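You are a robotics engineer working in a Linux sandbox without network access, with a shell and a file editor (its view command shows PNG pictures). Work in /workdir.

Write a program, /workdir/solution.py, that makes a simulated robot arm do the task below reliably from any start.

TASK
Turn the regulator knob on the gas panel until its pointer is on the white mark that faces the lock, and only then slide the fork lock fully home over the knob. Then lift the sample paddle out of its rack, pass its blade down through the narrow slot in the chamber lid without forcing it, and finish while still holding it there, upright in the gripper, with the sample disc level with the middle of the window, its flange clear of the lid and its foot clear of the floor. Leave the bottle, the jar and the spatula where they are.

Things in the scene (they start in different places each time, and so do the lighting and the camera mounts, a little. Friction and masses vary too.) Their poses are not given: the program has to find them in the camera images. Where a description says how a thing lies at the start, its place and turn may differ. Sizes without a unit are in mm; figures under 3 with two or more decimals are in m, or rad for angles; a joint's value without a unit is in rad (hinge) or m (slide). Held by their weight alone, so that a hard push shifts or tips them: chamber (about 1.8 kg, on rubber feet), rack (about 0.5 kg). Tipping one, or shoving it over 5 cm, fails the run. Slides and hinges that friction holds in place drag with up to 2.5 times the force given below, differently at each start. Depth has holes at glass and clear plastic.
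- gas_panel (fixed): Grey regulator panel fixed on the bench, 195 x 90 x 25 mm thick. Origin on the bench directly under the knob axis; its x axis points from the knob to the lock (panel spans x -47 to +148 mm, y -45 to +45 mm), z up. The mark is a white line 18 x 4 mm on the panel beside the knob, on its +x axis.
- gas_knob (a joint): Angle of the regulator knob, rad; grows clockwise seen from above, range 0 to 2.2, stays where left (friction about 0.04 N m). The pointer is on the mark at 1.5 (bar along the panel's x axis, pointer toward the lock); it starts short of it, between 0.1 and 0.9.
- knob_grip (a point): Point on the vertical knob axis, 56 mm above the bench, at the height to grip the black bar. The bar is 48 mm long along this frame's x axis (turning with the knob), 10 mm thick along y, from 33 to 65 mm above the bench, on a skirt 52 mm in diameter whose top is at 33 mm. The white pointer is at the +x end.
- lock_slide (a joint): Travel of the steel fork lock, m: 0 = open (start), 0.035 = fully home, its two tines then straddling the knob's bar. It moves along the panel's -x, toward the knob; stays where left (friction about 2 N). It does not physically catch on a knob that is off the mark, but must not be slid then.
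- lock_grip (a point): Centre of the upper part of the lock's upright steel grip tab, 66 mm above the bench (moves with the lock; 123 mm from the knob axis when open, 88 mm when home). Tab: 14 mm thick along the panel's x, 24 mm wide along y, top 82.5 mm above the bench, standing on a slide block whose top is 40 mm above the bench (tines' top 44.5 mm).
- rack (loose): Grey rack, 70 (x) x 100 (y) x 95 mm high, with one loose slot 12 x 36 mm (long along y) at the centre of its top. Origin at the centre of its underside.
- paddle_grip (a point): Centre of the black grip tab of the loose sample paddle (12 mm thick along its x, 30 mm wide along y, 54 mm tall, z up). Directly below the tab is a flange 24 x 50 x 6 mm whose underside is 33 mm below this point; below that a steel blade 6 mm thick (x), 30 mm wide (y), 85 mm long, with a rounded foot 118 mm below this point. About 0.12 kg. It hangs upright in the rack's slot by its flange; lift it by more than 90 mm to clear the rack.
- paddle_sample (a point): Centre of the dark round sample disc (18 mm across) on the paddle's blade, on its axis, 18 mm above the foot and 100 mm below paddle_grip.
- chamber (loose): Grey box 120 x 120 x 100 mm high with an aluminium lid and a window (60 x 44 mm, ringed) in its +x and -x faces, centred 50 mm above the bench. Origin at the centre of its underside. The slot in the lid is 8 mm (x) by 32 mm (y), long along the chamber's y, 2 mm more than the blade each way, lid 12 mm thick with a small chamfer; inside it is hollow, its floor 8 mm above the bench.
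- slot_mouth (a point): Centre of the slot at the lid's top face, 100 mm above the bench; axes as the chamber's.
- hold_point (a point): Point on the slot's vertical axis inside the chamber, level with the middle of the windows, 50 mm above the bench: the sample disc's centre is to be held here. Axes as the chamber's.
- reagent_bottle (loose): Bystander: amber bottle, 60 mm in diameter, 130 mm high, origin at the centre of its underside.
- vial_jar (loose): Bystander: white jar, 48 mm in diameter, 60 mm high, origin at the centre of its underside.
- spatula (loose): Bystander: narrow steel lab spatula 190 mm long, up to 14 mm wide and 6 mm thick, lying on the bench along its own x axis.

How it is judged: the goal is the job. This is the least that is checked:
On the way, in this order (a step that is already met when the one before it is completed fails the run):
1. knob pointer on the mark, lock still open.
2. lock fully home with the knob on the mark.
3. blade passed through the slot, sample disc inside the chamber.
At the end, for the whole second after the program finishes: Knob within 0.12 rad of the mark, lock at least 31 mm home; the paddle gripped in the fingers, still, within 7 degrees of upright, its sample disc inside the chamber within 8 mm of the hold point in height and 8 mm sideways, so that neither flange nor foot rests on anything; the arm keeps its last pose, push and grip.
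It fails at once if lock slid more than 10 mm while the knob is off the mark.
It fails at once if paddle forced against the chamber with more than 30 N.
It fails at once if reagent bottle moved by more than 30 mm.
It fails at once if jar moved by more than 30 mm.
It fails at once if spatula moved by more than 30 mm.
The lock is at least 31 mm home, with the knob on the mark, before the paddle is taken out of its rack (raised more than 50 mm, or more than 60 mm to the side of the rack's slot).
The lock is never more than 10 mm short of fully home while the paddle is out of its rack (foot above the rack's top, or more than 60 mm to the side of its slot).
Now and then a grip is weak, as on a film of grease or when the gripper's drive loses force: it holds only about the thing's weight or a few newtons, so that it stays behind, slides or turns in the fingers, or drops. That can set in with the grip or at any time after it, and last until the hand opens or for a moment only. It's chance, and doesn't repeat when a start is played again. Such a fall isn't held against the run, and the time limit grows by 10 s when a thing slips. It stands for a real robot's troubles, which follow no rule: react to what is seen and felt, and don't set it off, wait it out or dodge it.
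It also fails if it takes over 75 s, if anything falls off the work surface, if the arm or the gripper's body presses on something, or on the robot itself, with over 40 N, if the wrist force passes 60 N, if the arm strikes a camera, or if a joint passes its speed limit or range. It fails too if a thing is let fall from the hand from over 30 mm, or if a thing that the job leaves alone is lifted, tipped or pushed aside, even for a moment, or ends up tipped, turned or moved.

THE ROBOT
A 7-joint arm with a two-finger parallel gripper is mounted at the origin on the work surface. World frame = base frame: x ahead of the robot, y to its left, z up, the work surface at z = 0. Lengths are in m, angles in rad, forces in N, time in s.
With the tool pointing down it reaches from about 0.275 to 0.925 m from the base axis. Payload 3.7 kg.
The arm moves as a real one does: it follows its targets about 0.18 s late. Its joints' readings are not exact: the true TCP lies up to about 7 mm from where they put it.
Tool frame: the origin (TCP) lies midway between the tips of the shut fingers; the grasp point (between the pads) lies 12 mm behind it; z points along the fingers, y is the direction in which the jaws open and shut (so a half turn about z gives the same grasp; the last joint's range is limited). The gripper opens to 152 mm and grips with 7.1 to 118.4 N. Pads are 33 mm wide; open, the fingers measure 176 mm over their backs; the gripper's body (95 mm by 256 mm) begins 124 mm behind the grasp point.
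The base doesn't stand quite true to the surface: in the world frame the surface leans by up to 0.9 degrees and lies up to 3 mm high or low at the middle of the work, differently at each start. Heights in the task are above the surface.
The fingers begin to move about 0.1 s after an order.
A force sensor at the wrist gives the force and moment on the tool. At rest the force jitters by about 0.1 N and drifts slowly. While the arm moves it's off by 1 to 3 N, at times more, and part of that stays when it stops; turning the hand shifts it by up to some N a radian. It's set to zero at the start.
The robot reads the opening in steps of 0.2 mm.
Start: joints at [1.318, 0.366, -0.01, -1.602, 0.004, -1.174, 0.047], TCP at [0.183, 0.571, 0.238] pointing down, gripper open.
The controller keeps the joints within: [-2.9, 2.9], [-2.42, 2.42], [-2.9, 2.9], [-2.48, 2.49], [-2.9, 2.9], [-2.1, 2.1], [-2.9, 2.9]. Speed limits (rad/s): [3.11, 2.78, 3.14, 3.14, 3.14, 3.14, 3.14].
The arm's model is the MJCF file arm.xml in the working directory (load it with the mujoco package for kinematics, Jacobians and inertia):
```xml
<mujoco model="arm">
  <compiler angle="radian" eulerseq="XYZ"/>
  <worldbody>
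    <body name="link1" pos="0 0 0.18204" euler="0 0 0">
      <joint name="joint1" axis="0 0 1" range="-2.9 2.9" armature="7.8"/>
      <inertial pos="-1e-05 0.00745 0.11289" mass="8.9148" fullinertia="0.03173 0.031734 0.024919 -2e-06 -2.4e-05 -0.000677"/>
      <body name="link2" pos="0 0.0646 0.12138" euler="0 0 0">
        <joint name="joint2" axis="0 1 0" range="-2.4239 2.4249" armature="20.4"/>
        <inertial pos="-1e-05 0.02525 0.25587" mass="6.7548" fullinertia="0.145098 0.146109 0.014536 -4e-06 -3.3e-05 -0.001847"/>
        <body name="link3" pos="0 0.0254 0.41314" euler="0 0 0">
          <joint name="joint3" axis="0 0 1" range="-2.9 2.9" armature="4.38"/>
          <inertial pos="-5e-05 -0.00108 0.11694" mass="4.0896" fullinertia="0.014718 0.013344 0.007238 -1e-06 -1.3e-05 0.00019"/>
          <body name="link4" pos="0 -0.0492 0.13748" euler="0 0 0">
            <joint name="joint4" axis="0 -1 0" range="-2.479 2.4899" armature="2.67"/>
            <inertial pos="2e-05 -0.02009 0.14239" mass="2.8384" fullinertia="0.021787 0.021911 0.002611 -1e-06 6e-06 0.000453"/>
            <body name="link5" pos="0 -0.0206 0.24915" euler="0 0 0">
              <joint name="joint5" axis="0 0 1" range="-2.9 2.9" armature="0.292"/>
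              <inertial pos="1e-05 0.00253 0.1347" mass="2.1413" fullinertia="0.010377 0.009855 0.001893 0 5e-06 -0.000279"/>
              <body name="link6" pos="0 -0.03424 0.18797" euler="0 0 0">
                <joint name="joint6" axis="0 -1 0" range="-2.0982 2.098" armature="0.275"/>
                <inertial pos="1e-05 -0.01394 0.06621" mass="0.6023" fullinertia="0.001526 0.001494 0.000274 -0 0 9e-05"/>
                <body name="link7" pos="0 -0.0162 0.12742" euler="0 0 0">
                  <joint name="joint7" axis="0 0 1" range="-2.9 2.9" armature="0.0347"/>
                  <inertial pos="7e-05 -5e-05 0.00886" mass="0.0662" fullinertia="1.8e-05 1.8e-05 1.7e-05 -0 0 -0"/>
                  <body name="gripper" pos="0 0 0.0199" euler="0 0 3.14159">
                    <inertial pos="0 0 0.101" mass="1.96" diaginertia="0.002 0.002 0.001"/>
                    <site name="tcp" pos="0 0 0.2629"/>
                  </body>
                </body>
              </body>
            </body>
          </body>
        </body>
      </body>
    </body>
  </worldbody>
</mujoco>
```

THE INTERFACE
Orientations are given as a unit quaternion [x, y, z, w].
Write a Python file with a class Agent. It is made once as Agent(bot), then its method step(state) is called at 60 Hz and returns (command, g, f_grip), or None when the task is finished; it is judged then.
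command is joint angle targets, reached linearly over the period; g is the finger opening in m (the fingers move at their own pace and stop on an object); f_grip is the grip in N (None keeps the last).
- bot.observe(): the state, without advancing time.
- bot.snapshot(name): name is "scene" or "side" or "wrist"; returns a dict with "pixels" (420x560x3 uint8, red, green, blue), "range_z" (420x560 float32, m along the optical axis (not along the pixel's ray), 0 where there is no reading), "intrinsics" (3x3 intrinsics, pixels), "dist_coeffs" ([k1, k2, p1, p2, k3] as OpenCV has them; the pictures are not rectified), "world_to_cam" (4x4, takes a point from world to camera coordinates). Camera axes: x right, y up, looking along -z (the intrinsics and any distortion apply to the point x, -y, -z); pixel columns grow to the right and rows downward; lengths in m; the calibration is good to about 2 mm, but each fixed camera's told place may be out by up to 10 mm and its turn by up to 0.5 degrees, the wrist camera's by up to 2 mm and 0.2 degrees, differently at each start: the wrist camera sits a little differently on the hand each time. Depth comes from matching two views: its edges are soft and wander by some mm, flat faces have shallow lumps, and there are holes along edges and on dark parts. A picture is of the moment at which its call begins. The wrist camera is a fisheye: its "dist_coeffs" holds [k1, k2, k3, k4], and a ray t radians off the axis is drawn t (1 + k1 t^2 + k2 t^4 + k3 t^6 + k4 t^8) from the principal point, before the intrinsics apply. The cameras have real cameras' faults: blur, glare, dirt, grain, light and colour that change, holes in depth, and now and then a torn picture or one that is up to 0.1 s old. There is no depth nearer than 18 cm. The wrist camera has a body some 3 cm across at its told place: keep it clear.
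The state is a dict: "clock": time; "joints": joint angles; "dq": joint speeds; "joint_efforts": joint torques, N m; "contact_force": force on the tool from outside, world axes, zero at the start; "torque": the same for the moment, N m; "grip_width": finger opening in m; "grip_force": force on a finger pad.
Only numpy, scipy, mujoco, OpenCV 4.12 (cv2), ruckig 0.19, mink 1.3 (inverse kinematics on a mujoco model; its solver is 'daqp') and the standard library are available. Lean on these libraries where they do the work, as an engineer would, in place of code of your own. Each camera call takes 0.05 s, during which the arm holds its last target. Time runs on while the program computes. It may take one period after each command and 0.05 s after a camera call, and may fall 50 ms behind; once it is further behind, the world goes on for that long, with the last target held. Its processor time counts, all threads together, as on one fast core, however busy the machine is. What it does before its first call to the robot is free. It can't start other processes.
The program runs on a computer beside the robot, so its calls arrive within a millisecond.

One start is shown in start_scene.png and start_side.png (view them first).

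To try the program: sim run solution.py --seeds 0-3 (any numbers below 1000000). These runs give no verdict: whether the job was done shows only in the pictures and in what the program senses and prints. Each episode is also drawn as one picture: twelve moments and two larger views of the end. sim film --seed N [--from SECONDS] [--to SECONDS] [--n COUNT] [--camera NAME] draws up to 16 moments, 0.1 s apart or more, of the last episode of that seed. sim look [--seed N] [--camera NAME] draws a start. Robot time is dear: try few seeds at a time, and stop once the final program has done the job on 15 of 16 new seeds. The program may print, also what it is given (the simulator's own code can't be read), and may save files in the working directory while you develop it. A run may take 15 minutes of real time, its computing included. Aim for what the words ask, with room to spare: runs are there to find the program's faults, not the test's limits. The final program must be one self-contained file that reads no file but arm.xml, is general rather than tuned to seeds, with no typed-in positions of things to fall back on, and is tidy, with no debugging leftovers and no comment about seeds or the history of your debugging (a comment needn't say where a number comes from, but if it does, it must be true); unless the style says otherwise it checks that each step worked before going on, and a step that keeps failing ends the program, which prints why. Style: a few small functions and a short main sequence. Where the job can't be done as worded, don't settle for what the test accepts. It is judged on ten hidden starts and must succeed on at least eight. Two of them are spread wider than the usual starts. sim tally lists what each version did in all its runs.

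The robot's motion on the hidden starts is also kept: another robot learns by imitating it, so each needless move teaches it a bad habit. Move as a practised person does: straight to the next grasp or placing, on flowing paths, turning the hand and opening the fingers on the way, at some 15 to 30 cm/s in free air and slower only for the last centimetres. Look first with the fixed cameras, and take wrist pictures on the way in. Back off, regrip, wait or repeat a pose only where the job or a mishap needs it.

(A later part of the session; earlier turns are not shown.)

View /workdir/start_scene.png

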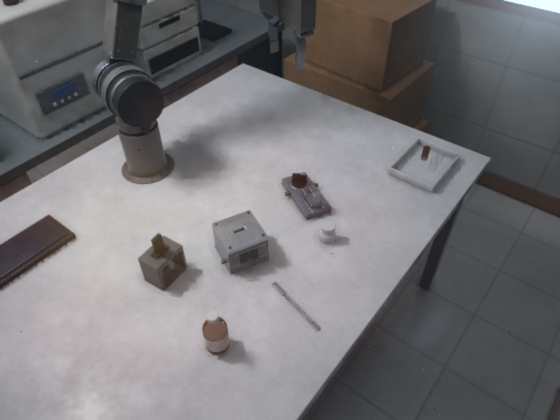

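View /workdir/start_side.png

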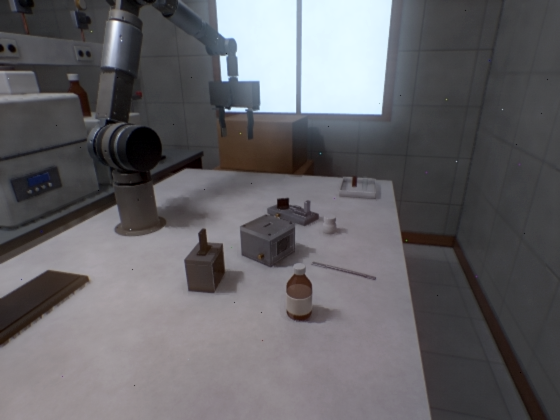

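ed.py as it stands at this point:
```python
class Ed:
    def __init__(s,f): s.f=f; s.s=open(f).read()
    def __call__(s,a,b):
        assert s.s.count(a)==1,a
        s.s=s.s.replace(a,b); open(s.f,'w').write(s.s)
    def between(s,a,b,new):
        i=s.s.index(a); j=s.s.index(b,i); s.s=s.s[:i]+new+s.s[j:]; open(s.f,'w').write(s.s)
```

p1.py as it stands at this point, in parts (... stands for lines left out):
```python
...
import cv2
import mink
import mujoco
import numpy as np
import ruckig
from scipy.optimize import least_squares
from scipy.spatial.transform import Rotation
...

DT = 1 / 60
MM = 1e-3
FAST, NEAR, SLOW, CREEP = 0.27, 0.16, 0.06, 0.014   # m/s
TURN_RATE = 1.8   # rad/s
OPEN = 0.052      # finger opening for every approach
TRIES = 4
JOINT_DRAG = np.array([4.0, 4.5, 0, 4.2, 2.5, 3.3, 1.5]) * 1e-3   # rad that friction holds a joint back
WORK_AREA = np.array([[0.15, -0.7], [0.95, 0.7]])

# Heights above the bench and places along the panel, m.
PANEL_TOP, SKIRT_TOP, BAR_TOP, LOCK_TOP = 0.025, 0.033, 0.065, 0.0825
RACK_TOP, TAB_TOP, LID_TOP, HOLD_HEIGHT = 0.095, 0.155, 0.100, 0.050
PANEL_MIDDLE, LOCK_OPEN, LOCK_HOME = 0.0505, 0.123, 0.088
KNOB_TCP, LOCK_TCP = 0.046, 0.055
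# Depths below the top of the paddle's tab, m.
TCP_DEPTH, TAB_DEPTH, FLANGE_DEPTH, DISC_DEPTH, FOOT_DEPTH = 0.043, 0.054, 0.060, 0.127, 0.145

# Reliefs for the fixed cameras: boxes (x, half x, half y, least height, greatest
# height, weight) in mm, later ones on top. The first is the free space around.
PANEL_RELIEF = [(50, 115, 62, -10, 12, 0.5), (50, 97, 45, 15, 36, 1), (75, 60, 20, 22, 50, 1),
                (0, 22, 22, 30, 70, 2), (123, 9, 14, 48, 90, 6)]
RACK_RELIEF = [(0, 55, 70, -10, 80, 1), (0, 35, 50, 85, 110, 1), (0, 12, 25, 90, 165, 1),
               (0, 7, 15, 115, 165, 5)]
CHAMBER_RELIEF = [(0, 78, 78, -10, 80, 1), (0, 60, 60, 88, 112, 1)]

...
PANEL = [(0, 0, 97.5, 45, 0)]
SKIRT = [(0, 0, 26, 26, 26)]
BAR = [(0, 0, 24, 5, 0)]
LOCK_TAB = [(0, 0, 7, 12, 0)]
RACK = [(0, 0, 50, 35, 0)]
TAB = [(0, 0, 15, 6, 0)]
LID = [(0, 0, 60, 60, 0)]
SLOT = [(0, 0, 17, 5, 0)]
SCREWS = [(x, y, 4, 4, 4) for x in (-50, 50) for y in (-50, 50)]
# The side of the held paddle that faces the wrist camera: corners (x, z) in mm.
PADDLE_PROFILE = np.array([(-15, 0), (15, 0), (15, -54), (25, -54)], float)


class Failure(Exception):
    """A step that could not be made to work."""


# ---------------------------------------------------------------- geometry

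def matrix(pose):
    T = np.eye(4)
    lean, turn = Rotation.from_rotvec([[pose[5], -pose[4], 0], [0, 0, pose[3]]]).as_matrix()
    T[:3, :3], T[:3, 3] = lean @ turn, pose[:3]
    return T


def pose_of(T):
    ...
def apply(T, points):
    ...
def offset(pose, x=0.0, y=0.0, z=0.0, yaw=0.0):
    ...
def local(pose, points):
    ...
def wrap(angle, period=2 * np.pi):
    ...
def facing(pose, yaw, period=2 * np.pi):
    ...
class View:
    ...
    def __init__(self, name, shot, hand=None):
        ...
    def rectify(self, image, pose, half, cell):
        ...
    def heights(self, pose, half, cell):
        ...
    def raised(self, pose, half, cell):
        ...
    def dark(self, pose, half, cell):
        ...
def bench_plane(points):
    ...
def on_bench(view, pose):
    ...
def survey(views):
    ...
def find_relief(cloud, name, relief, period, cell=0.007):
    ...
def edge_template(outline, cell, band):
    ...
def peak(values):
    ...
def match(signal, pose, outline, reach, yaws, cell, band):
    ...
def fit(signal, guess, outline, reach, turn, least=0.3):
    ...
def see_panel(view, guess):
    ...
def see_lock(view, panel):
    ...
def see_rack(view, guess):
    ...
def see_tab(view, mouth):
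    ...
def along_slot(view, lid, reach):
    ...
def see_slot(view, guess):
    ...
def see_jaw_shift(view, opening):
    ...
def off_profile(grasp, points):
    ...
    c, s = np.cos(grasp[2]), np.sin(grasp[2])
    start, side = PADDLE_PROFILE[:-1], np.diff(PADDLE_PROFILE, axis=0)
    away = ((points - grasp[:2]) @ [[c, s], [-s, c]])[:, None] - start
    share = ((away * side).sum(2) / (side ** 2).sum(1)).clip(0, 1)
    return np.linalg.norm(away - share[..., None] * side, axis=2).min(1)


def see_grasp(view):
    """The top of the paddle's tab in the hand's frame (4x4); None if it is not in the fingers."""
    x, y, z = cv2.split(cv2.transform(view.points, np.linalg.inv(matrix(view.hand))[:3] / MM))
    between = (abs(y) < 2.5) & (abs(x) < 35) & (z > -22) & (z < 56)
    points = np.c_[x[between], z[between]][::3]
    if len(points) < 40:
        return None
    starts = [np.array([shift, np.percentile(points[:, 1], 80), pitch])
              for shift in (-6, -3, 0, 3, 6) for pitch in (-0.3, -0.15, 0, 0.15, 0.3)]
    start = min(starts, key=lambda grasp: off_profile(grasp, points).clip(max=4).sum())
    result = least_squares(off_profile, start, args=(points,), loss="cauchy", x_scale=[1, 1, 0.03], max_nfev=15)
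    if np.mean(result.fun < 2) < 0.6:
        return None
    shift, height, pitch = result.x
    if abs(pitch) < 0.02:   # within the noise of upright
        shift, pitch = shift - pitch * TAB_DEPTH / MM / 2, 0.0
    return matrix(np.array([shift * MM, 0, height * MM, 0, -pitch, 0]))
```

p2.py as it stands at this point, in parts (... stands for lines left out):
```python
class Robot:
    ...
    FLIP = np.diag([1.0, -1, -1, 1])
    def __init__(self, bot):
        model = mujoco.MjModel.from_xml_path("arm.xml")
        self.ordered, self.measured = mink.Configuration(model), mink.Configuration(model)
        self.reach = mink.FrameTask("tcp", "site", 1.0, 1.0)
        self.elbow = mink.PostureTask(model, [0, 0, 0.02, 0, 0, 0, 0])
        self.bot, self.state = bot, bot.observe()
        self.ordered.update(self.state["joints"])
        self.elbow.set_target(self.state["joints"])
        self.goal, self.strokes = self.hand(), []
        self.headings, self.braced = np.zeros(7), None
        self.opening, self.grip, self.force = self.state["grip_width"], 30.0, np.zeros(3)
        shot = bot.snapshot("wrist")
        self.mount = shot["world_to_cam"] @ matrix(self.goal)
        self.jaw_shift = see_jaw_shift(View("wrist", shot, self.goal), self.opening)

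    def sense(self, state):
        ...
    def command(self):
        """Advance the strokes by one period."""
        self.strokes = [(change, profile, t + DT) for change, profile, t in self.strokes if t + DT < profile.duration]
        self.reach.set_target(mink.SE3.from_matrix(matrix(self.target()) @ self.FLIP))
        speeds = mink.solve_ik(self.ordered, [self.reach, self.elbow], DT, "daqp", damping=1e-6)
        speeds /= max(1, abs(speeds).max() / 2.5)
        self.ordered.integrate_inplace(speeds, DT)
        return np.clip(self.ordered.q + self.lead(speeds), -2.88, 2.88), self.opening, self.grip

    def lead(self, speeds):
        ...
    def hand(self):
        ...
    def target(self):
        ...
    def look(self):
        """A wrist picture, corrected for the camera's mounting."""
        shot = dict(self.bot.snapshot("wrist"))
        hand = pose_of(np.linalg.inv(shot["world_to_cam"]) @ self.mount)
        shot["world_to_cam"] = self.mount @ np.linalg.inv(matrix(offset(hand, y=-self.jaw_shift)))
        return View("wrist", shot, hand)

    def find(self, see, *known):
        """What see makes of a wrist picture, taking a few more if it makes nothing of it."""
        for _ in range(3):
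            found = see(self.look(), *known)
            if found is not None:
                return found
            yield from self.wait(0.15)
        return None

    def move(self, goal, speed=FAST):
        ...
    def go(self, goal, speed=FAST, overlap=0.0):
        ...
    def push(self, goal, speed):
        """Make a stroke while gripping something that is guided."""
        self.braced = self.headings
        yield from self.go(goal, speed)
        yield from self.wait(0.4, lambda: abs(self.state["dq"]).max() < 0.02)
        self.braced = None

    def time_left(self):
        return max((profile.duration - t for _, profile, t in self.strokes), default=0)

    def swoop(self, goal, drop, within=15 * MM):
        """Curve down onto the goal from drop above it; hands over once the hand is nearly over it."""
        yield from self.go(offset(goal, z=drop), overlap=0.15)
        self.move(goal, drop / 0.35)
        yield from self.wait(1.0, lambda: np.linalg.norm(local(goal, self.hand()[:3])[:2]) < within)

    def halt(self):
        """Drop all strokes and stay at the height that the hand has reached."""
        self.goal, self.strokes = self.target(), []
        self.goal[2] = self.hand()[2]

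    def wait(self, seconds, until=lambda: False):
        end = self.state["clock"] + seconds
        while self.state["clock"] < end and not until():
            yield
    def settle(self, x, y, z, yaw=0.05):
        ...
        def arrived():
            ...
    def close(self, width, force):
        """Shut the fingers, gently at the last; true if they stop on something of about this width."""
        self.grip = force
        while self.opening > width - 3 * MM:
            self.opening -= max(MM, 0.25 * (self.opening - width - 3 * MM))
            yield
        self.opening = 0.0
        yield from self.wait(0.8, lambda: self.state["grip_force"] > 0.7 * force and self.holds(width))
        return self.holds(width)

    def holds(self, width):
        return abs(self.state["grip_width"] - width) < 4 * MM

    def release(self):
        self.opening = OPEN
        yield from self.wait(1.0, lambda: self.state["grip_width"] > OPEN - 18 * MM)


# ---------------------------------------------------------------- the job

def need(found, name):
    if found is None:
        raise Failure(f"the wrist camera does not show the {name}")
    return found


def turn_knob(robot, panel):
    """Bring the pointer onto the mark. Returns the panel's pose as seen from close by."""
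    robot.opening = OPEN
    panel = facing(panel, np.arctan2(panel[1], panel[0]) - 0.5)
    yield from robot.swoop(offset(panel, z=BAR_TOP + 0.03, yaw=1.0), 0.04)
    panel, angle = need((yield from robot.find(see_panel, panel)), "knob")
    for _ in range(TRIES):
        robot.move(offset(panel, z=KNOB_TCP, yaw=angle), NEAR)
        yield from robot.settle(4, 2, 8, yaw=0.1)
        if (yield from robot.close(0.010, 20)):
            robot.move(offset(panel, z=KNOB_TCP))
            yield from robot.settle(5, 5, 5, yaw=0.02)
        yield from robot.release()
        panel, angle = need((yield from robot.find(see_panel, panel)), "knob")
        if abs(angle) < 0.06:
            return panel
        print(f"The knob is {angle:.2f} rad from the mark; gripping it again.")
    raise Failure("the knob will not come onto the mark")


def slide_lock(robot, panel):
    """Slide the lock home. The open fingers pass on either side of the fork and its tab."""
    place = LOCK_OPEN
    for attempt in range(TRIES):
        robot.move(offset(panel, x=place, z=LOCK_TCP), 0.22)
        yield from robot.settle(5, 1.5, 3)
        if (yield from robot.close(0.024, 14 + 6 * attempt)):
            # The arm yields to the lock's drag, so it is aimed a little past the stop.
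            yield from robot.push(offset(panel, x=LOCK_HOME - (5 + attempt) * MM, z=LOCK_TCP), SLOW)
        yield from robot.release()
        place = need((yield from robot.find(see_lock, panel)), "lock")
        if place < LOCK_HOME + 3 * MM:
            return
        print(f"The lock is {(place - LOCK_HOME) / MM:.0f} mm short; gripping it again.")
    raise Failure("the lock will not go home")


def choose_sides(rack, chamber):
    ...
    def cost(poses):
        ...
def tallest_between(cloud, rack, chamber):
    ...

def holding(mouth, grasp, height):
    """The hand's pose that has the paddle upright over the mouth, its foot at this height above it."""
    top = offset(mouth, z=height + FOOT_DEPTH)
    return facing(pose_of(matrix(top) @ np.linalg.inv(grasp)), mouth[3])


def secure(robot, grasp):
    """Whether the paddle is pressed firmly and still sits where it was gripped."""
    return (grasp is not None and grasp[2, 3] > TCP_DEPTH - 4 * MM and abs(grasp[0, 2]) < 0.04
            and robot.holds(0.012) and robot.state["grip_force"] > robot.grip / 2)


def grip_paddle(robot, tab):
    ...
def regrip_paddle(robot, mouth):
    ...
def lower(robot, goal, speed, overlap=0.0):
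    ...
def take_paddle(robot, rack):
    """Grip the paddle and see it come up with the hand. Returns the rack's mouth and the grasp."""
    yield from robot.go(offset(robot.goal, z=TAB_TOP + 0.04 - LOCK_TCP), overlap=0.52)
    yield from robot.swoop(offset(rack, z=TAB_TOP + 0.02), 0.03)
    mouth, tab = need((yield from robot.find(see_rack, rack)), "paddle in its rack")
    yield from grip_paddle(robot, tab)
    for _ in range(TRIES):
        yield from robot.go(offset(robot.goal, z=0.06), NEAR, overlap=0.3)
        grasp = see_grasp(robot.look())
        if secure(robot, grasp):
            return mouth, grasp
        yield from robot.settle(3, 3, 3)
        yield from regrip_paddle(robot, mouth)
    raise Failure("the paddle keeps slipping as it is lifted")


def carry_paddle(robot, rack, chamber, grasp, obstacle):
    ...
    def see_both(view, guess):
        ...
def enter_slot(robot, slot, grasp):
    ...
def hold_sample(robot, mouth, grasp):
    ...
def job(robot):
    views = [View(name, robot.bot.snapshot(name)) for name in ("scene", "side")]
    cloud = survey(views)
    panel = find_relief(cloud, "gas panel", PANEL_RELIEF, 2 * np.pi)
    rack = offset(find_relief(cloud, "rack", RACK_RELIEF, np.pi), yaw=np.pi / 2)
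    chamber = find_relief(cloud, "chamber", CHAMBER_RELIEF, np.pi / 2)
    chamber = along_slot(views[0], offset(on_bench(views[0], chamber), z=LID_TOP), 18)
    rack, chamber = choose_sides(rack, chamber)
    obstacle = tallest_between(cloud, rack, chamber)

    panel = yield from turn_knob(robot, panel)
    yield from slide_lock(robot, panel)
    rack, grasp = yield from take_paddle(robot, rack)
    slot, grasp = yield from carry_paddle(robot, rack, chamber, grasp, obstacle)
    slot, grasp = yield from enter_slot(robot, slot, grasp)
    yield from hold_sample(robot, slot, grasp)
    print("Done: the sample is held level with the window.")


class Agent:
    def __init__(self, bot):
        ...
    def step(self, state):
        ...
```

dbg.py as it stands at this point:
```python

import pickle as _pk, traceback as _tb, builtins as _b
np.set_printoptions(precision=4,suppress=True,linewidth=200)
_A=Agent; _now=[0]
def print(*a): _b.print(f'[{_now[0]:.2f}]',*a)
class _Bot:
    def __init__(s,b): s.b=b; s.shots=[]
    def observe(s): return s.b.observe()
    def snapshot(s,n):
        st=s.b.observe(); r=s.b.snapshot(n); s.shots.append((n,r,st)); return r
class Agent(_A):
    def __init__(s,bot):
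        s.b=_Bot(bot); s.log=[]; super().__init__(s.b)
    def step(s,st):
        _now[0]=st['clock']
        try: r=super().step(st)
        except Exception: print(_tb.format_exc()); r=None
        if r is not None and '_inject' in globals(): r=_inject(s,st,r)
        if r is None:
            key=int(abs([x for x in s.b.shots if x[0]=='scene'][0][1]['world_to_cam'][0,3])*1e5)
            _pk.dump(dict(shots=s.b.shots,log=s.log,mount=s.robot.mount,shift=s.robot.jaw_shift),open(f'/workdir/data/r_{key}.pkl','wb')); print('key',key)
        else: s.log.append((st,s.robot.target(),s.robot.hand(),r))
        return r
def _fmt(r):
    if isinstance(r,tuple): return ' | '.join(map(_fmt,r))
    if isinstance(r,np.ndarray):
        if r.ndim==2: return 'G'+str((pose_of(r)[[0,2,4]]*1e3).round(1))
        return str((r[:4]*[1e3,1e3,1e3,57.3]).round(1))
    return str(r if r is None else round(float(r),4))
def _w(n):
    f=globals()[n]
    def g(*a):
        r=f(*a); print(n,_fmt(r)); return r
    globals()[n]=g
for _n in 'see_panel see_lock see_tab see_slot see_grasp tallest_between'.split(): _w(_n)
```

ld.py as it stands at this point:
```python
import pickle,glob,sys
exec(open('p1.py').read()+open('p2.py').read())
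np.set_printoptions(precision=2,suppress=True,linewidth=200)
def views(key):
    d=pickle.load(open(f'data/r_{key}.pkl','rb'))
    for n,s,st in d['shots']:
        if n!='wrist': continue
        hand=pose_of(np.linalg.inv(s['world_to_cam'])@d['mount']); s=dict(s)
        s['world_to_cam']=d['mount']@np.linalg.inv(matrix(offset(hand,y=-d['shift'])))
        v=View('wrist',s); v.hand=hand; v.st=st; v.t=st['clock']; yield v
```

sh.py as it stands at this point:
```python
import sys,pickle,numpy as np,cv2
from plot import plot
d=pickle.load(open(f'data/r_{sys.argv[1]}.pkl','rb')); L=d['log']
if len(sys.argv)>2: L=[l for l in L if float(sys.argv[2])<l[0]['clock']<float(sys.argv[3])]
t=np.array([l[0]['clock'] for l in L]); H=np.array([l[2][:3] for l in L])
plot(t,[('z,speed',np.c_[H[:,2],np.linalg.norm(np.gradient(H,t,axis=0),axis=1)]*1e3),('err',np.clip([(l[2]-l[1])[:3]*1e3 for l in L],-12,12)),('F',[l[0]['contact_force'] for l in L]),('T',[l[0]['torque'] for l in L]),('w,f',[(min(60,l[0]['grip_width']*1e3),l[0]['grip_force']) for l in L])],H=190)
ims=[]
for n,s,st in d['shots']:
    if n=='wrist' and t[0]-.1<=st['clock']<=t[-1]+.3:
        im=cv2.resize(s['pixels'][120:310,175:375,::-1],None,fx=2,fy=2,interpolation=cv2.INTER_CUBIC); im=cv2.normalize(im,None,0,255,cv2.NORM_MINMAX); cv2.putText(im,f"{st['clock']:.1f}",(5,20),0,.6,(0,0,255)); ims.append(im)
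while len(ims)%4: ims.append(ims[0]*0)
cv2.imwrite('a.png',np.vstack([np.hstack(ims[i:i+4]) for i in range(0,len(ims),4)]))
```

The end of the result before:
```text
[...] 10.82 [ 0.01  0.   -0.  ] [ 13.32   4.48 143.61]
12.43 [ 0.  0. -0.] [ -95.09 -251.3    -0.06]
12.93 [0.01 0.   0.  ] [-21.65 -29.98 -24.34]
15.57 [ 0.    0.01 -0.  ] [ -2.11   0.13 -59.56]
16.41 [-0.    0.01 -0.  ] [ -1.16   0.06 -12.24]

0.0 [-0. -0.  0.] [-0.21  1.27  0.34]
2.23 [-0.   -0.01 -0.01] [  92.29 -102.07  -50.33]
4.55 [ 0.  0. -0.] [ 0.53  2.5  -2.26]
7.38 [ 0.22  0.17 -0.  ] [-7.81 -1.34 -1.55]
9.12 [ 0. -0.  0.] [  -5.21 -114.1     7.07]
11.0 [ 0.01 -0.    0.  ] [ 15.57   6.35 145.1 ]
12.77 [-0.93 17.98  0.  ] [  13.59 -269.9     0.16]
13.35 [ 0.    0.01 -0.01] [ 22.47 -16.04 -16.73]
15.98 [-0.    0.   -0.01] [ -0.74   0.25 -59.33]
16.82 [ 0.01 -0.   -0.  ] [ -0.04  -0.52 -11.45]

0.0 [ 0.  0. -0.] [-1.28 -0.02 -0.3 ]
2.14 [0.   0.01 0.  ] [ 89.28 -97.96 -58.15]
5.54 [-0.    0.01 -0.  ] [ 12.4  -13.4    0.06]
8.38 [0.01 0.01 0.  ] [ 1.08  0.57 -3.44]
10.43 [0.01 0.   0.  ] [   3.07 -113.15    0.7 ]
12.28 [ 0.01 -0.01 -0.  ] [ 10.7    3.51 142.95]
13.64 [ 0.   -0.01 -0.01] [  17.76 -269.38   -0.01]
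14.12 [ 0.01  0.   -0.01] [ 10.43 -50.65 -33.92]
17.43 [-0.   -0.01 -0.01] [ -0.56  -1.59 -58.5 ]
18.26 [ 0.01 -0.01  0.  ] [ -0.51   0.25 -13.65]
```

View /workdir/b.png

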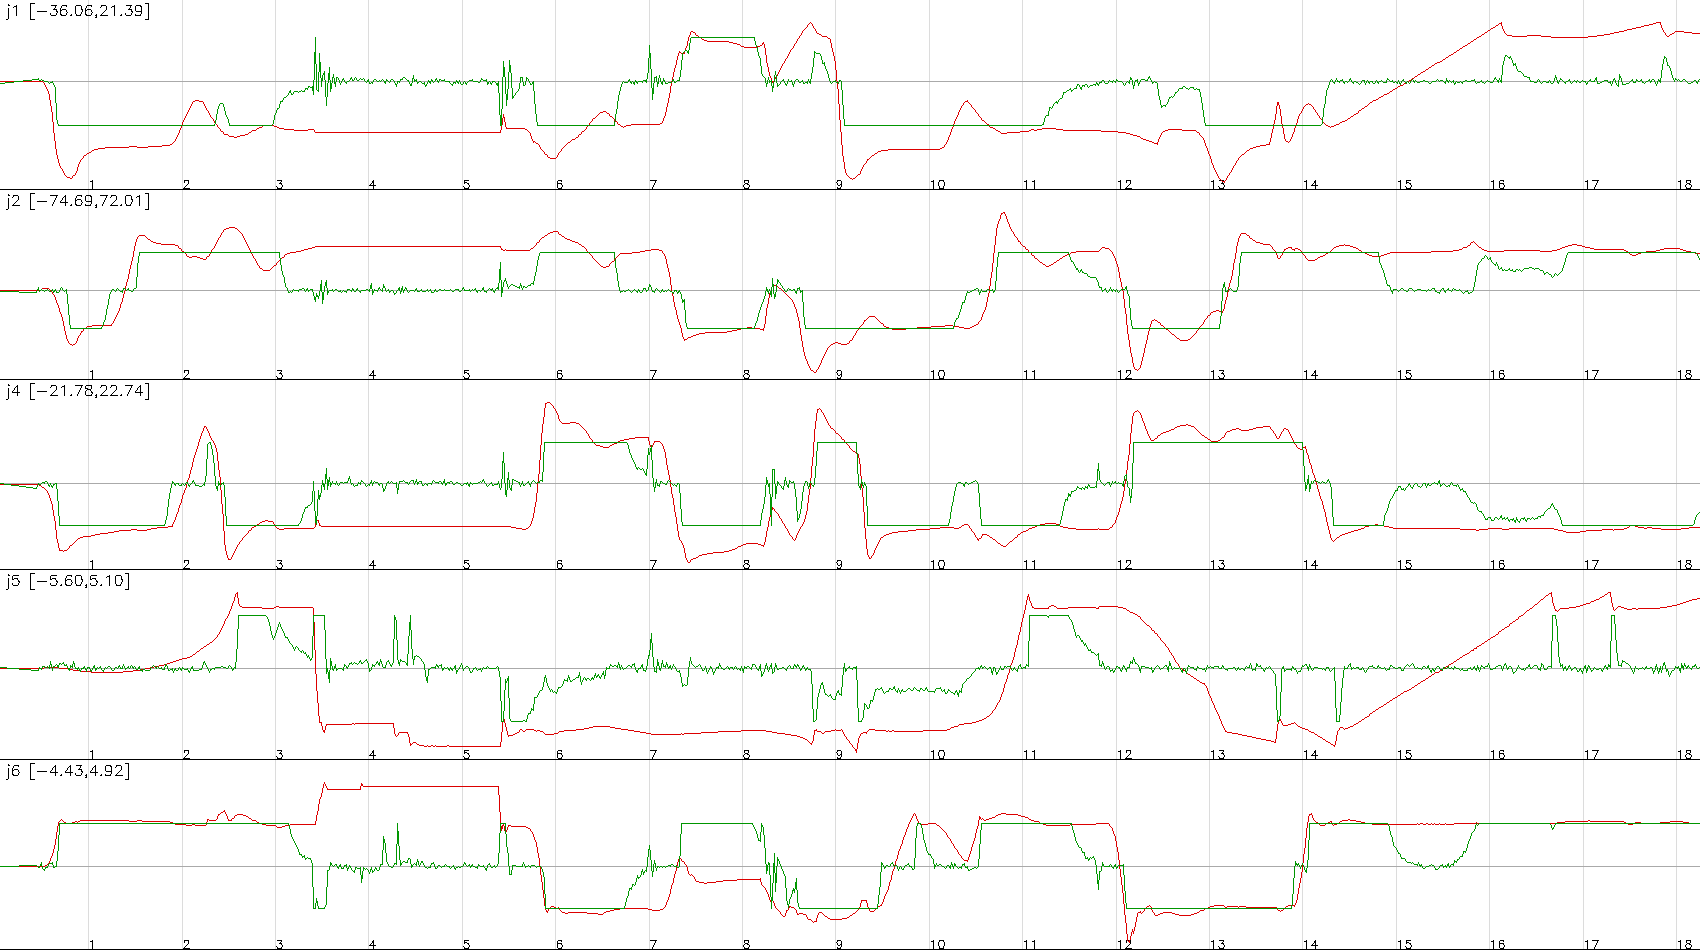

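```bash
cd /workdir; cat > t11.py <<'E'
exec(open('t6.py').read().split('P=[]')[0])
for k in(44580,47284,47576):
    L=pickle.load(open(f'data/r_{k}.pkl','rb'))['log']
    t=np.array([l[0]['clock'] for l in L]);q=np.array([l[0]['joints'] for l in L]);c=np.array([l[3][0] for l in L]);V=np.array([l[0]['dq'] for l in L]);F=np.array([np.linalg.norm(l[0]['contact_force']) for l in L]); e=model(t,c)-q;R=[]
    for l in L:
        dd.qpos[:]=l[0]['joints']; dd.qvel[:]=0; mujoco.mj_forward(m,dd); R.append(l[0]['joint_efforts']-dd.qfrc_bias)
    R=np.array(R); I=np.cumsum(e*np.gradient(t)[:,None],0); De=np.gradient(e,t,axis=0)
    for j in(0,1,3,4,5,6):
        s=(abs(V[:,j])>.01)&(abs(V[:,j])<.06)&(F<3); n=12; w=(t[n:]>t[-1]-6)
        A=np.c_[e[n:,j]-e[:-n,j],I[n:,j]-I[:-n,j],De[n:,j]-De[:-n,j]][w]; x=np.linalg.lstsq(A,(R[n:,j]-R[:-n,j])[w])[0]
        f=np.median(R[s&(V[:,j]>0),j]),np.median(R[s&(V[:,j]<0),j])
        print(j+1,np.array(f),'k',x[0].round(),'kappa',(x[1]/x[0]).round(2),'drag',((f[0]-f[1])/2/x[0]*1e3).round(1))
E
python t11.py 2>/dev/null
```

```text
1 [ 16.65 -16.87] k 3275.0 kappa 2.6 drag 5.1
2 [ 35.21 -32.25] k 6092.0 kappa 4.29 drag 5.5
4 [ 12.56 -12.23] k 2302.0 kappa 1.06 drag 5.4
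5 [ 4.04 -4.13] k 835.0 kappa 1.02 drag 4.9
6 [ 2.5  -2.46] k 457.0 kappa 0.97 drag 5.4
7 [ 0.78 -0.78] k 273.0 kappa 2.06 drag 2.9
1 [ 16.87 -16.61] k 4578.0 kappa 0.56 drag 3.7
2 [ 36.95 -32.17] k 5127.0 kappa 1.15 drag 6.7
4 [ 12.72 -12.26] k 2195.0 kappa 3.73 drag 5.7
5 [ 4.03 -4.15] k 542.0 kappa 1.0 drag 7.5
6 [ 2.55 -2.39] k 470.0 kappa 4.05 drag 5.3
7 [ 0.78 -0.78] k 260.0 kappa 3.34 drag 3.0
1 [ 17.2  -17.56] k 3428.0 kappa 3.14 drag 5.1
2 [ 36.68 -32.88] k 4166.0 kappa 1.4 drag 8.3
4 [ 12.19 -12.51] k 2137.0 kappa 4.43 drag 5.8
5 [ 4.03 -4.16] k 788.0 kappa 1.48 drag 5.2
6 [ 2.5  -2.47] k 517.0 kappa 4.09 drag 4.8
7 [ 0.78 -0.78] k 322.0 kappa 2.11 drag 2.4
```

```bash
cd /workdir; python - <<'E'
from ed import Ed
r=Ed('p1.py')
r.between("JOINT_DRAG","WORK_AREA",'''JOINT_FRICTION = np.array([17, 34, 12, 12.3, 4.1, 2.5, 0.78])    # N m
JOINT_DRAG = np.array([4.5, 4.5, 0, 4.5, 4.5, 4.0, 2.0]) * 1e-3   # rad that it holds each joint back
''')
r('''def see_grasp(view):
    """The top of the paddle's tab in the hand's frame (4x4); None if it is not in the fingers."""
''','''def see_grasp(view):
    """The top of the paddle's tab in the hand's frame (4x4); None if it is not between the fingers."""
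''')
r=Ed('p2.py')
r('''        self.goal, self.strokes = self.hand(), []
        self.headings, self.braced = np.zeros(7), None
''','''        self.goal, self.strokes, self.lead = self.hand(), [], np.zeros(7)
''')
r.between("        self.reach.set_target(mink","    def hand(",'''        step = self.joint_step(self.ordered, self.target())
        self.ordered.update(self.ordered.q + step / max(1, abs(step).max() / (2.5 * DT)))
        if np.linalg.norm(self.force) < 4:   # in free air the controller soon makes up for friction itself
            self.lead *= 1 - 4 * DT
        return np.clip(self.ordered.q + self.lead, -2.88, 2.88), self.opening, self.grip

    def joint_step(self, configuration, pose):
        self.reach.set_target(mink.SE3.from_matrix(matrix(pose) @ self.FLIP))
        return mink.solve_ik(configuration, [self.reach, self.elbow], 1.0, "daqp", damping=1e-6)

    def unstick(self):
        """Lead the joints that must reverse to reach the goal through their friction, so that all start together."""
        self.measured.update(self.state["joints"])
        way = self.joint_step(self.measured, self.goal)
        mujoco.mj_forward(self.measured.model, self.measured.data)
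        load = np.clip((self.state["joint_efforts"] - self.measured.data.qfrc_bias) / JOINT_FRICTION, -1, 1)
        load = np.where(abs(self.state["dq"]) > 0.01, np.sign(self.state["dq"]), load)
        self.lead = JOINT_DRAG * (np.sign(way) - load) * (abs(way) > 0.0007)

''')
r.between("    def push(","    def time_left(",'''    def aim(self, goal, speed):
        """Start a short stroke that has to be true."""
        self.move(goal, speed)
        self.unstick()

''')
r('''    def swoop(self, goal, drop, within=15 * MM):''','''    def swoop(self, goal, drop, within=12 * MM):''')
r.between("    def halt(","    def wait(",'''    def halt(self):
        self.goal, self.strokes = self.target(), []

''')
r('''        self.opening = 0.0
        yield from self.wait(0.8, lambda: self.state["grip_force"] > 0.7 * force and self.holds(width))
        return self.holds(width)
''','''        self.opening = 0.0
        yield from self.wait(0.6, lambda: self.presses(width))
        return self.holds(width) and np.linalg.norm(self.force) < 40
''')
r('''    def release(''','''    def presses(self, width):
        return self.holds(width) and self.state["grip_force"] > 0.6 * self.grip

    def release(''')
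r('''    for _ in range(TRIES):
        robot.move(offset(panel, z=KNOB_TCP, yaw=angle), NEAR)
        yield from robot.settle(4, 2, 8, yaw=0.1)
''','''    robot.move(offset(panel, z=KNOB_TCP + 6 * MM, yaw=angle), NEAR)
    yield from robot.settle(10, 10, 24, yaw=0.5)
    panel, angle = need((yield from robot.find(see_panel, panel)), "knob")
    for _ in range(TRIES):
        robot.aim(offset(panel, z=KNOB_TCP, yaw=angle), NEAR)
        yield from robot.settle(3, 2, 5, yaw=0.1)
''')
r('''            yield from robot.push(offset(panel, x=LOCK_HOME - (5 + attempt) * MM, z=LOCK_TCP), SLOW)
''','''            robot.aim(offset(panel, x=LOCK_HOME - (5 + attempt) * MM, z=LOCK_TCP), SLOW)
            yield from robot.wait(robot.time_left() + 0.1)
''')
r.between("def secure(","def job(",'''def grasp_in(view, robot):
    """How the paddle lies in the hand."""
    if not robot.holds(0.012):
        raise Dropped
    return see_grasp(view)


def slot_and_grasp(view, robot, guess):
    grasp, slot = grasp_in(view, robot), see_slot(view, guess)
    return None if grasp is None or slot is None else (slot, grasp)


def secure(robot, grasp):
    """Whether the paddle is pressed firmly and still sits deep and straight in the fingers."""
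    return robot.presses(0.012) and grasp[2, 3] > TCP_DEPTH - 4 * MM and abs(grasp[0, 2]) < 0.05


def lower(robot, goal, speed, overlap=0.0):
    """Make a stroke downward; false, with the arm eased back, if something resists."""
    free = robot.force[2]
    robot.move(goal, speed)
    while robot.time_left() > overlap:
        yield
        if not robot.holds(0.012):
            raise Dropped
        if robot.force[2] - free > 7:
            robot.halt()
            robot.goal[2] = robot.hand()[2] + 2 * MM
            return False
    return True


def grip_paddle(robot, mouth, tab):
    """Come down around the tab, check where it is, and grip it."""
    if robot.goal[2] > tab[2] - TCP_DEPTH + 10 * MM:
        robot.move(offset(tab, z=6 * MM - TCP_DEPTH), NEAR)
        yield from robot.settle(10, 10, 24, yaw=0.3)
        tab = yield from robot.find("paddle's tab", see_tab, mouth)
    robot.aim(offset(tab, z=-TCP_DEPTH), NEAR)
    yield from robot.settle(3, 2, 4)
    yield from robot.close(0.012, 45)


def regrip_paddle(robot, mouth):
    """Let the paddle down onto its flange in the slot that it is in, and grip it afresh."""
    print("The paddle has slipped; gripping it again.")
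    grasp = yield from robot.find("paddle in the fingers", grasp_in, robot)
    yield from lower(robot, holding(mouth, grasp, FLANGE_DEPTH - FOOT_DEPTH + 3 * MM), SLOW / 2)
    yield from robot.release()
    yield from grip_paddle(robot, mouth, (yield from robot.find("paddle's tab", see_tab, mouth)))


def lift_paddle(robot, mouth, height):
    """Raise the foot to this height over the rack, making sure on the way that the paddle comes along."""
    for _ in range(TRIES):
        start = robot.goal[2]
        robot.aim(offset(robot.goal, z=FOOT_DEPTH - FLANGE_DEPTH + height), NEAR)
        yield from robot.wait(1.0, lambda: robot.hand()[2] > start + 0.03 or not robot.presses(0.012))
        grasp = grasp_in(robot.look(), robot)
        if grasp is not None and secure(robot, grasp):
            yield from robot.wait(1.0, lambda: robot.target()[2] > robot.goal[2] - 0.018)
            return grasp
        robot.halt()
        yield from robot.settle(3, 3, 3)
        yield from regrip_paddle(robot, mouth)
    raise Failure("the paddle keeps slipping as it is lifted")


def carry_paddle(robot, slot, grasp, height):
    """Bring the foot over the slot at this height. Returns the slot's mouth and the grasp, seen from there."""
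    start = robot.goal
    yield from robot.go(holding(slot, grasp, height), overlap=0.35)
    slot, grasp = yield from robot.find("slot and the held paddle", slot_and_grasp, robot, slot)
    # Stopping a little short spares the joints a reversal in the last correction.
    goal = holding(slot, grasp, 0.014)
    goal[:2] += 3 * MM * (start - goal)[:2] / np.linalg.norm((start - goal)[:2])
    yield from robot.swoop(goal, height - 0.014, within=4 * MM)
    return (yield from robot.find("slot and the held paddle", slot_and_grasp, robot, slot))


def enter_slot(robot, slot, grasp):
    """Ease the foot through the mouth, feeling about if it lands on the lid. Returns where it went in."""
    for x, y in ((0, 0), (0, 0), (0, 2), (0, -2), (2.5, 0), (-2.5, 0)):
        mouth = offset(slot, x * MM, y * MM)
        robot.aim(holding(mouth, grasp, 3 * MM), SLOW)
        yield from robot.settle(1.0, 0.8, 4, yaw=0.015)
        if (yield from lower(robot, holding(mouth, grasp, -9 * MM), CREEP, overlap=0.2)):
            yield from lower(robot, holding(mouth, grasp, HOLD_FOOT + 0.012), SLOW, overlap=0.25)
            return mouth
        print("The foot met the lid; trying again.")
        robot.aim(offset(robot.goal, z=8 * MM), SLOW)
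        yield from robot.settle(2, 2, 2)
        slot, grasp = yield from robot.find("slot and the held paddle", slot_and_grasp, robot, slot)
    raise Failure("the blade will not enter the slot")


def hold_sample(robot, mouth):
    """Bring the disc to the middle of the window and see that it stays there."""
    for _ in range(TRIES):
        grasp = yield from robot.find("paddle in the fingers", grasp_in, robot)
        yield from lower(robot, holding(mouth, grasp, HOLD_FOOT), SLOW / 2)
        yield from robot.settle(3, 3, 1.5)
        grasp = yield from robot.find("paddle in the fingers", grasp_in, robot)
        if not secure(robot, grasp):
            yield from regrip_paddle(robot, mouth)
        elif abs(robot.hand()[2] - holding(mouth, grasp, HOLD_FOOT)[2]) < 3 * MM:
            return
    raise Failure("the sample will not stay level with the window")


def load_sample(robot, rack, chamber, obstacle):
    """Take the paddle from the rack into the chamber, fetching it again if it drops."""
    mouth, inside = rack, False
    yield from robot.go(offset(robot.goal, z=TAB_TOP + 0.04 - LOCK_TCP), overlap=0.52)
    yield from robot.swoop(offset(rack, z=TAB_TOP + 0.02), 0.03)
    mouth, tab = yield from robot.find("paddle in its rack", see_rack, rack)
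    slot = np.r_[chamber[:2], mouth[2] - RACK_TOP + LID_TOP, chamber[3], mouth[4:]]
    for _ in range(TRIES):
        try:
            yield from grip_paddle(robot, mouth, tab)
            if not inside:
                grasp = yield from lift_paddle(robot, mouth, obstacle + CLEARANCE - RACK_TOP)
                slot, grasp = yield from carry_paddle(robot, slot, grasp, obstacle + CLEARANCE - LID_TOP)
                mouth, inside = (yield from enter_slot(robot, slot, grasp)), True
            return (yield from hold_sample(robot, mouth))
        except Dropped:
            print("The paddle has left the fingers; fetching it again.")
            robot.halt()
            robot.goal[2] = max(robot.goal[2], robot.hand()[2])
            yield from robot.release()
            tab = yield from robot.find("paddle's tab", see_tab, mouth)
    raise Failure("the paddle keeps dropping")


''')
r.between("    rack, grasp = yield from take_paddle",'    print("Done',"    yield from load_sample(robot, rack, chamber, obstacle)\n")
r.between("def need(","def turn_knob","")
r("def find(self, see, *known):","def find(self, name, see, *known):")
r('''self.wait(0.15)
        return None''','''self.wait(0.15)
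        raise Failure(f"the wrist camera does not show the {name}")''')
r("for _ in range(3):","for _ in range(5):")
r.s=r.s.replace('need((yield from robot.find(see_panel, panel)), "knob")','yield from robot.find("knob", see_panel, panel)')
r('need((yield from robot.find(see_lock, panel)), "lock")','yield from robot.find("lock", see_lock, panel)')
r=Ed('p1.py')
r('''0.127, 0.145
''','''0.127, 0.145
# Height of the foot over the lid at the end, and over obstacles on the way, m.
HOLD_FOOT, CLEARANCE = HOLD_HEIGHT - LID_TOP + DISC_DEPTH - FOOT_DEPTH, 0.028
''')
r('''made to work."""
''','''made to work."""


class Dropped(Exception):
    """The paddle is no longer in the fingers."""
''')
r=Ed('dbg.py')
r.between("class _Bot","def _fmt",'''class _Bot:
    def __init__(s,b): s.b=b; s.q=[]; s.f=None
    def observe(s): return s.b.observe()
    def put(s,*x):
        s.q.append(x)
        if s.f:
            for x in s.q: _pk.dump(x,s.f)
            s.f.flush(); s.q=[]
    def snapshot(s,n):
        st=s.b.observe(); r=s.b.snapshot(n)
        if n=='scene' and not s.f:
            key=int(abs(r['world_to_cam'][0,3])*1e5); s.f=open(f'/workdir/data/r_{key}.pkl','wb'); print('key',key)
        s.put('shots',(n,r,st)); return r
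class Agent(_A):
    def __init__(s,bot):
        s.b=_Bot(bot); super().__init__(s.b); s.b.put('cal',(s.robot.mount,s.robot.jaw_shift))
    def step(s,st):
        _now[0]=st['clock']
        try: r=super().step(st)
        except Exception: print(_tb.format_exc()); r=None
        if r is not None and '_inject' in globals(): r=_inject(s,st,r)
        if r is not None: s.b.put('log',(st,s.robot.target(),s.robot.hand(),r))
        return r
''')
open('rd.py','w').write('''import pickle
def load(key):
    d=dict(shots=[],log=[],cal=[]); f=open(f'data/r_{key}.pkl','rb')
    try:
        while 1: k,v=pickle.load(f); d[k].append(v)
    except EOFError: pass
    d['mount'],d['shift']=d['cal'][0]; return d
''')
Ed('sh.py')("d=pickle.load(open(f'data/r_{sys.argv[1]}.pkl','rb'))","from rd import load; d=load(sys.argv[1])")
Ed('ld.py')("d=pickle.load(open(f'data/r_{key}.pkl','rb'))","d=load(key)")
Ed('ld.py')("import pickle,","from rd import load\nimport pickle,")
E
rm data/r_*; cat p1.py p2.py dbg.py > dev.py; sim run dev.py --seeds 2-5
```

```text
seed 2: ran (18.7 s, 0.37 s of it while the program computed)
  peaks (forces smoothed over 0.04 s; joint_speed as a share of its limit): {'wrist_N': 14.4, 'joint_speed': 0.57}
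  printed:
    [0.05] key 47576
    [0.05] tallest_between 0.1073
    [2.27] see_panel [453.7 345.5  -4.   -6.9] | 1.3175
    [2.92] see_panel [454.  345.2  -3.5  -6.9] | 1.337
    [5.27] see_panel [453.2 345.5  -3.4  -7. ] | -0.0019
    [8.07] see_lock 0.0886
    [10.17] see_tab [ 551.6    1.7  147.4 -106.8]
    [10.87] see_tab [ 551.8    0.6  147.4 -107.6]
    [12.25] see_grasp G[-1.  43.7 -0. ]
    [13.47] see_grasp G[-0.9 43.5 -0. ]
    [13.47] see_slot [ 559.6 -219.3   89.6 -112.9]
    [13.92] see_grasp G[-0.9 43.5 -0. ]
    [13.92] see_slot [ 560.  -217.8   89.7 -112.9]
    [16.50] see_grasp G[-0.9 43.5 -0. ]
    [17.35] see_grasp G[-1.  43.5 -0. ]
    [17.35] Done: the sample is held level with the window.
seed 3: ran (19.14 s, 0.11 s of it while the program computed)
  peaks (forces smoothed over 0.04 s; joint_speed as a share of its limit): {'wrist_N': 21.61, 'joint_speed': 0.53}
  printed:
    [0.05] key 45527
    [0.05] tallest_between 0.1053
    [2.21] see_panel [462.5 288.   -7.3  27.4] | 0.8497
    [2.86] see_panel [462.9 287.9  -7.   27.6] | 0.8519
    [4.92] see_panel [464.  287.5  -6.8  27.2] | 0.0092
    [7.99] see_lock 0.0891
    [10.24] see_tab [497.8 -43.8 146.7 -84.3]
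    [10.96] see_tab [495.7 -43.2 146.7 -86.6]
    [12.34] see_grasp G[-1.2 43.5 -0. ]
    [13.94] see_grasp G[-1.  43.5 -0. ]
    [13.94] see_slot [ 564.5 -357.3   90.3 -107.4]
    [14.36] see_grasp G[-1.2 43.5 -0. ]
    [14.36] see_slot [ 564.6 -356.7   90.3 -107.4]
    [16.96] see_grasp G[-1.2 43.5 -0. ]
    [17.79] see_grasp G[-1.2 43.4 -0. ]
    [17.79] Done: the sample is held level with the window.
seed 4: ran (18.65 s, 0.22 s of it while the program computed)
  peaks (forces smoothed over 0.04 s; joint_speed as a share of its limit): {'wrist_N': 13.21, 'joint_speed': 0.57}
  printed:
    [0.05] key 41496
    [0.05] tallest_between 0.1058
    [2.47] see_panel [467.3 210.2  -2.8  -7.1] | 1.2333
    [3.10] see_panel [467.3 210.1  -2.5  -7.5] | 1.1888
    [5.30] see_panel [467.4 209.1  -2.3  -7.8] | 0.0049
    [8.10] see_lock 0.0887
    [9.78] see_tab [622.9   0.5 150.5 -82.1]
    [10.45] see_tab [622.4  -0.1 150.5 -81.6]
    [11.82] see_grasp G[-1.4 42.8 -0. ]
    [13.45] see_grasp G[-1.4 42.7 -0. ]
    [13.45] see_slot [ 591.2 -329.7   96.2 -106.7]
    [13.88] see_grasp G[-1.5 42.7 -0. ]
    [13.88] see_slot [ 591.5 -328.8   96.2 -106.6]
    [16.47] see_grasp G[-1.5 42.7 -0. ]
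    [17.30] see_grasp G[-1.5 42.8 -0. ]
    [17.30] Done: the sample is held level with the window.
seed 5: ran (19.17 s, 0.22 s of it while the program computed)
  peaks (forces smoothed over 0.04 s; joint_speed as a share of its limit): {'wrist_N': 30.01, 'joint_speed': 0.57}
  printed:
    [0.05] key 45328
    [0.05] tallest_between 0.1045
    [2.50] see_panel [402.9 178.6  -3.5  10.1] | 1.3497
    [3.12] see_panel [402.5 178.4  -3.2  10.2] | 1.3593
    [5.40] see_panel [404.1 175.8  -3.1  10. ] | 0.0356
    [8.43] see_lock 0.0888
    [10.60] see_tab [ 402.4 -144.1  147.1   74.7]
    [11.30] see_tab [ 400.8 -144.4  147.1   74.5]
    [12.68] see_grasp G[-0.9 42.9 -0. ]
    [13.78] see_grasp G[-0.9 42.9 -0. ]
    [13.78] see_slot [535.8   7.   93.7  66.4]
    [14.43] see_grasp G[-0.9 43.  -0. ]
    [14.43] see_slot [535.2   5.7  93.4  66.5]
    [16.98] see_grasp G[-0.9 42.9 -0. ]
    [17.82] see_grasp G[-1.1 42.9 -0. ]
    [17.82] Done: the sample is held level with the window.
seed 2 drawn, picture: /workdir/pics/film_30_2.png
seed 3 drawn, picture: /workdir/pics/film_30_3.png
seed 4 drawn, picture: /workdir/pics/film_30_4.png
seed 5 drawn, picture: /workdir/pics/film_30_5.png
4 run
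```

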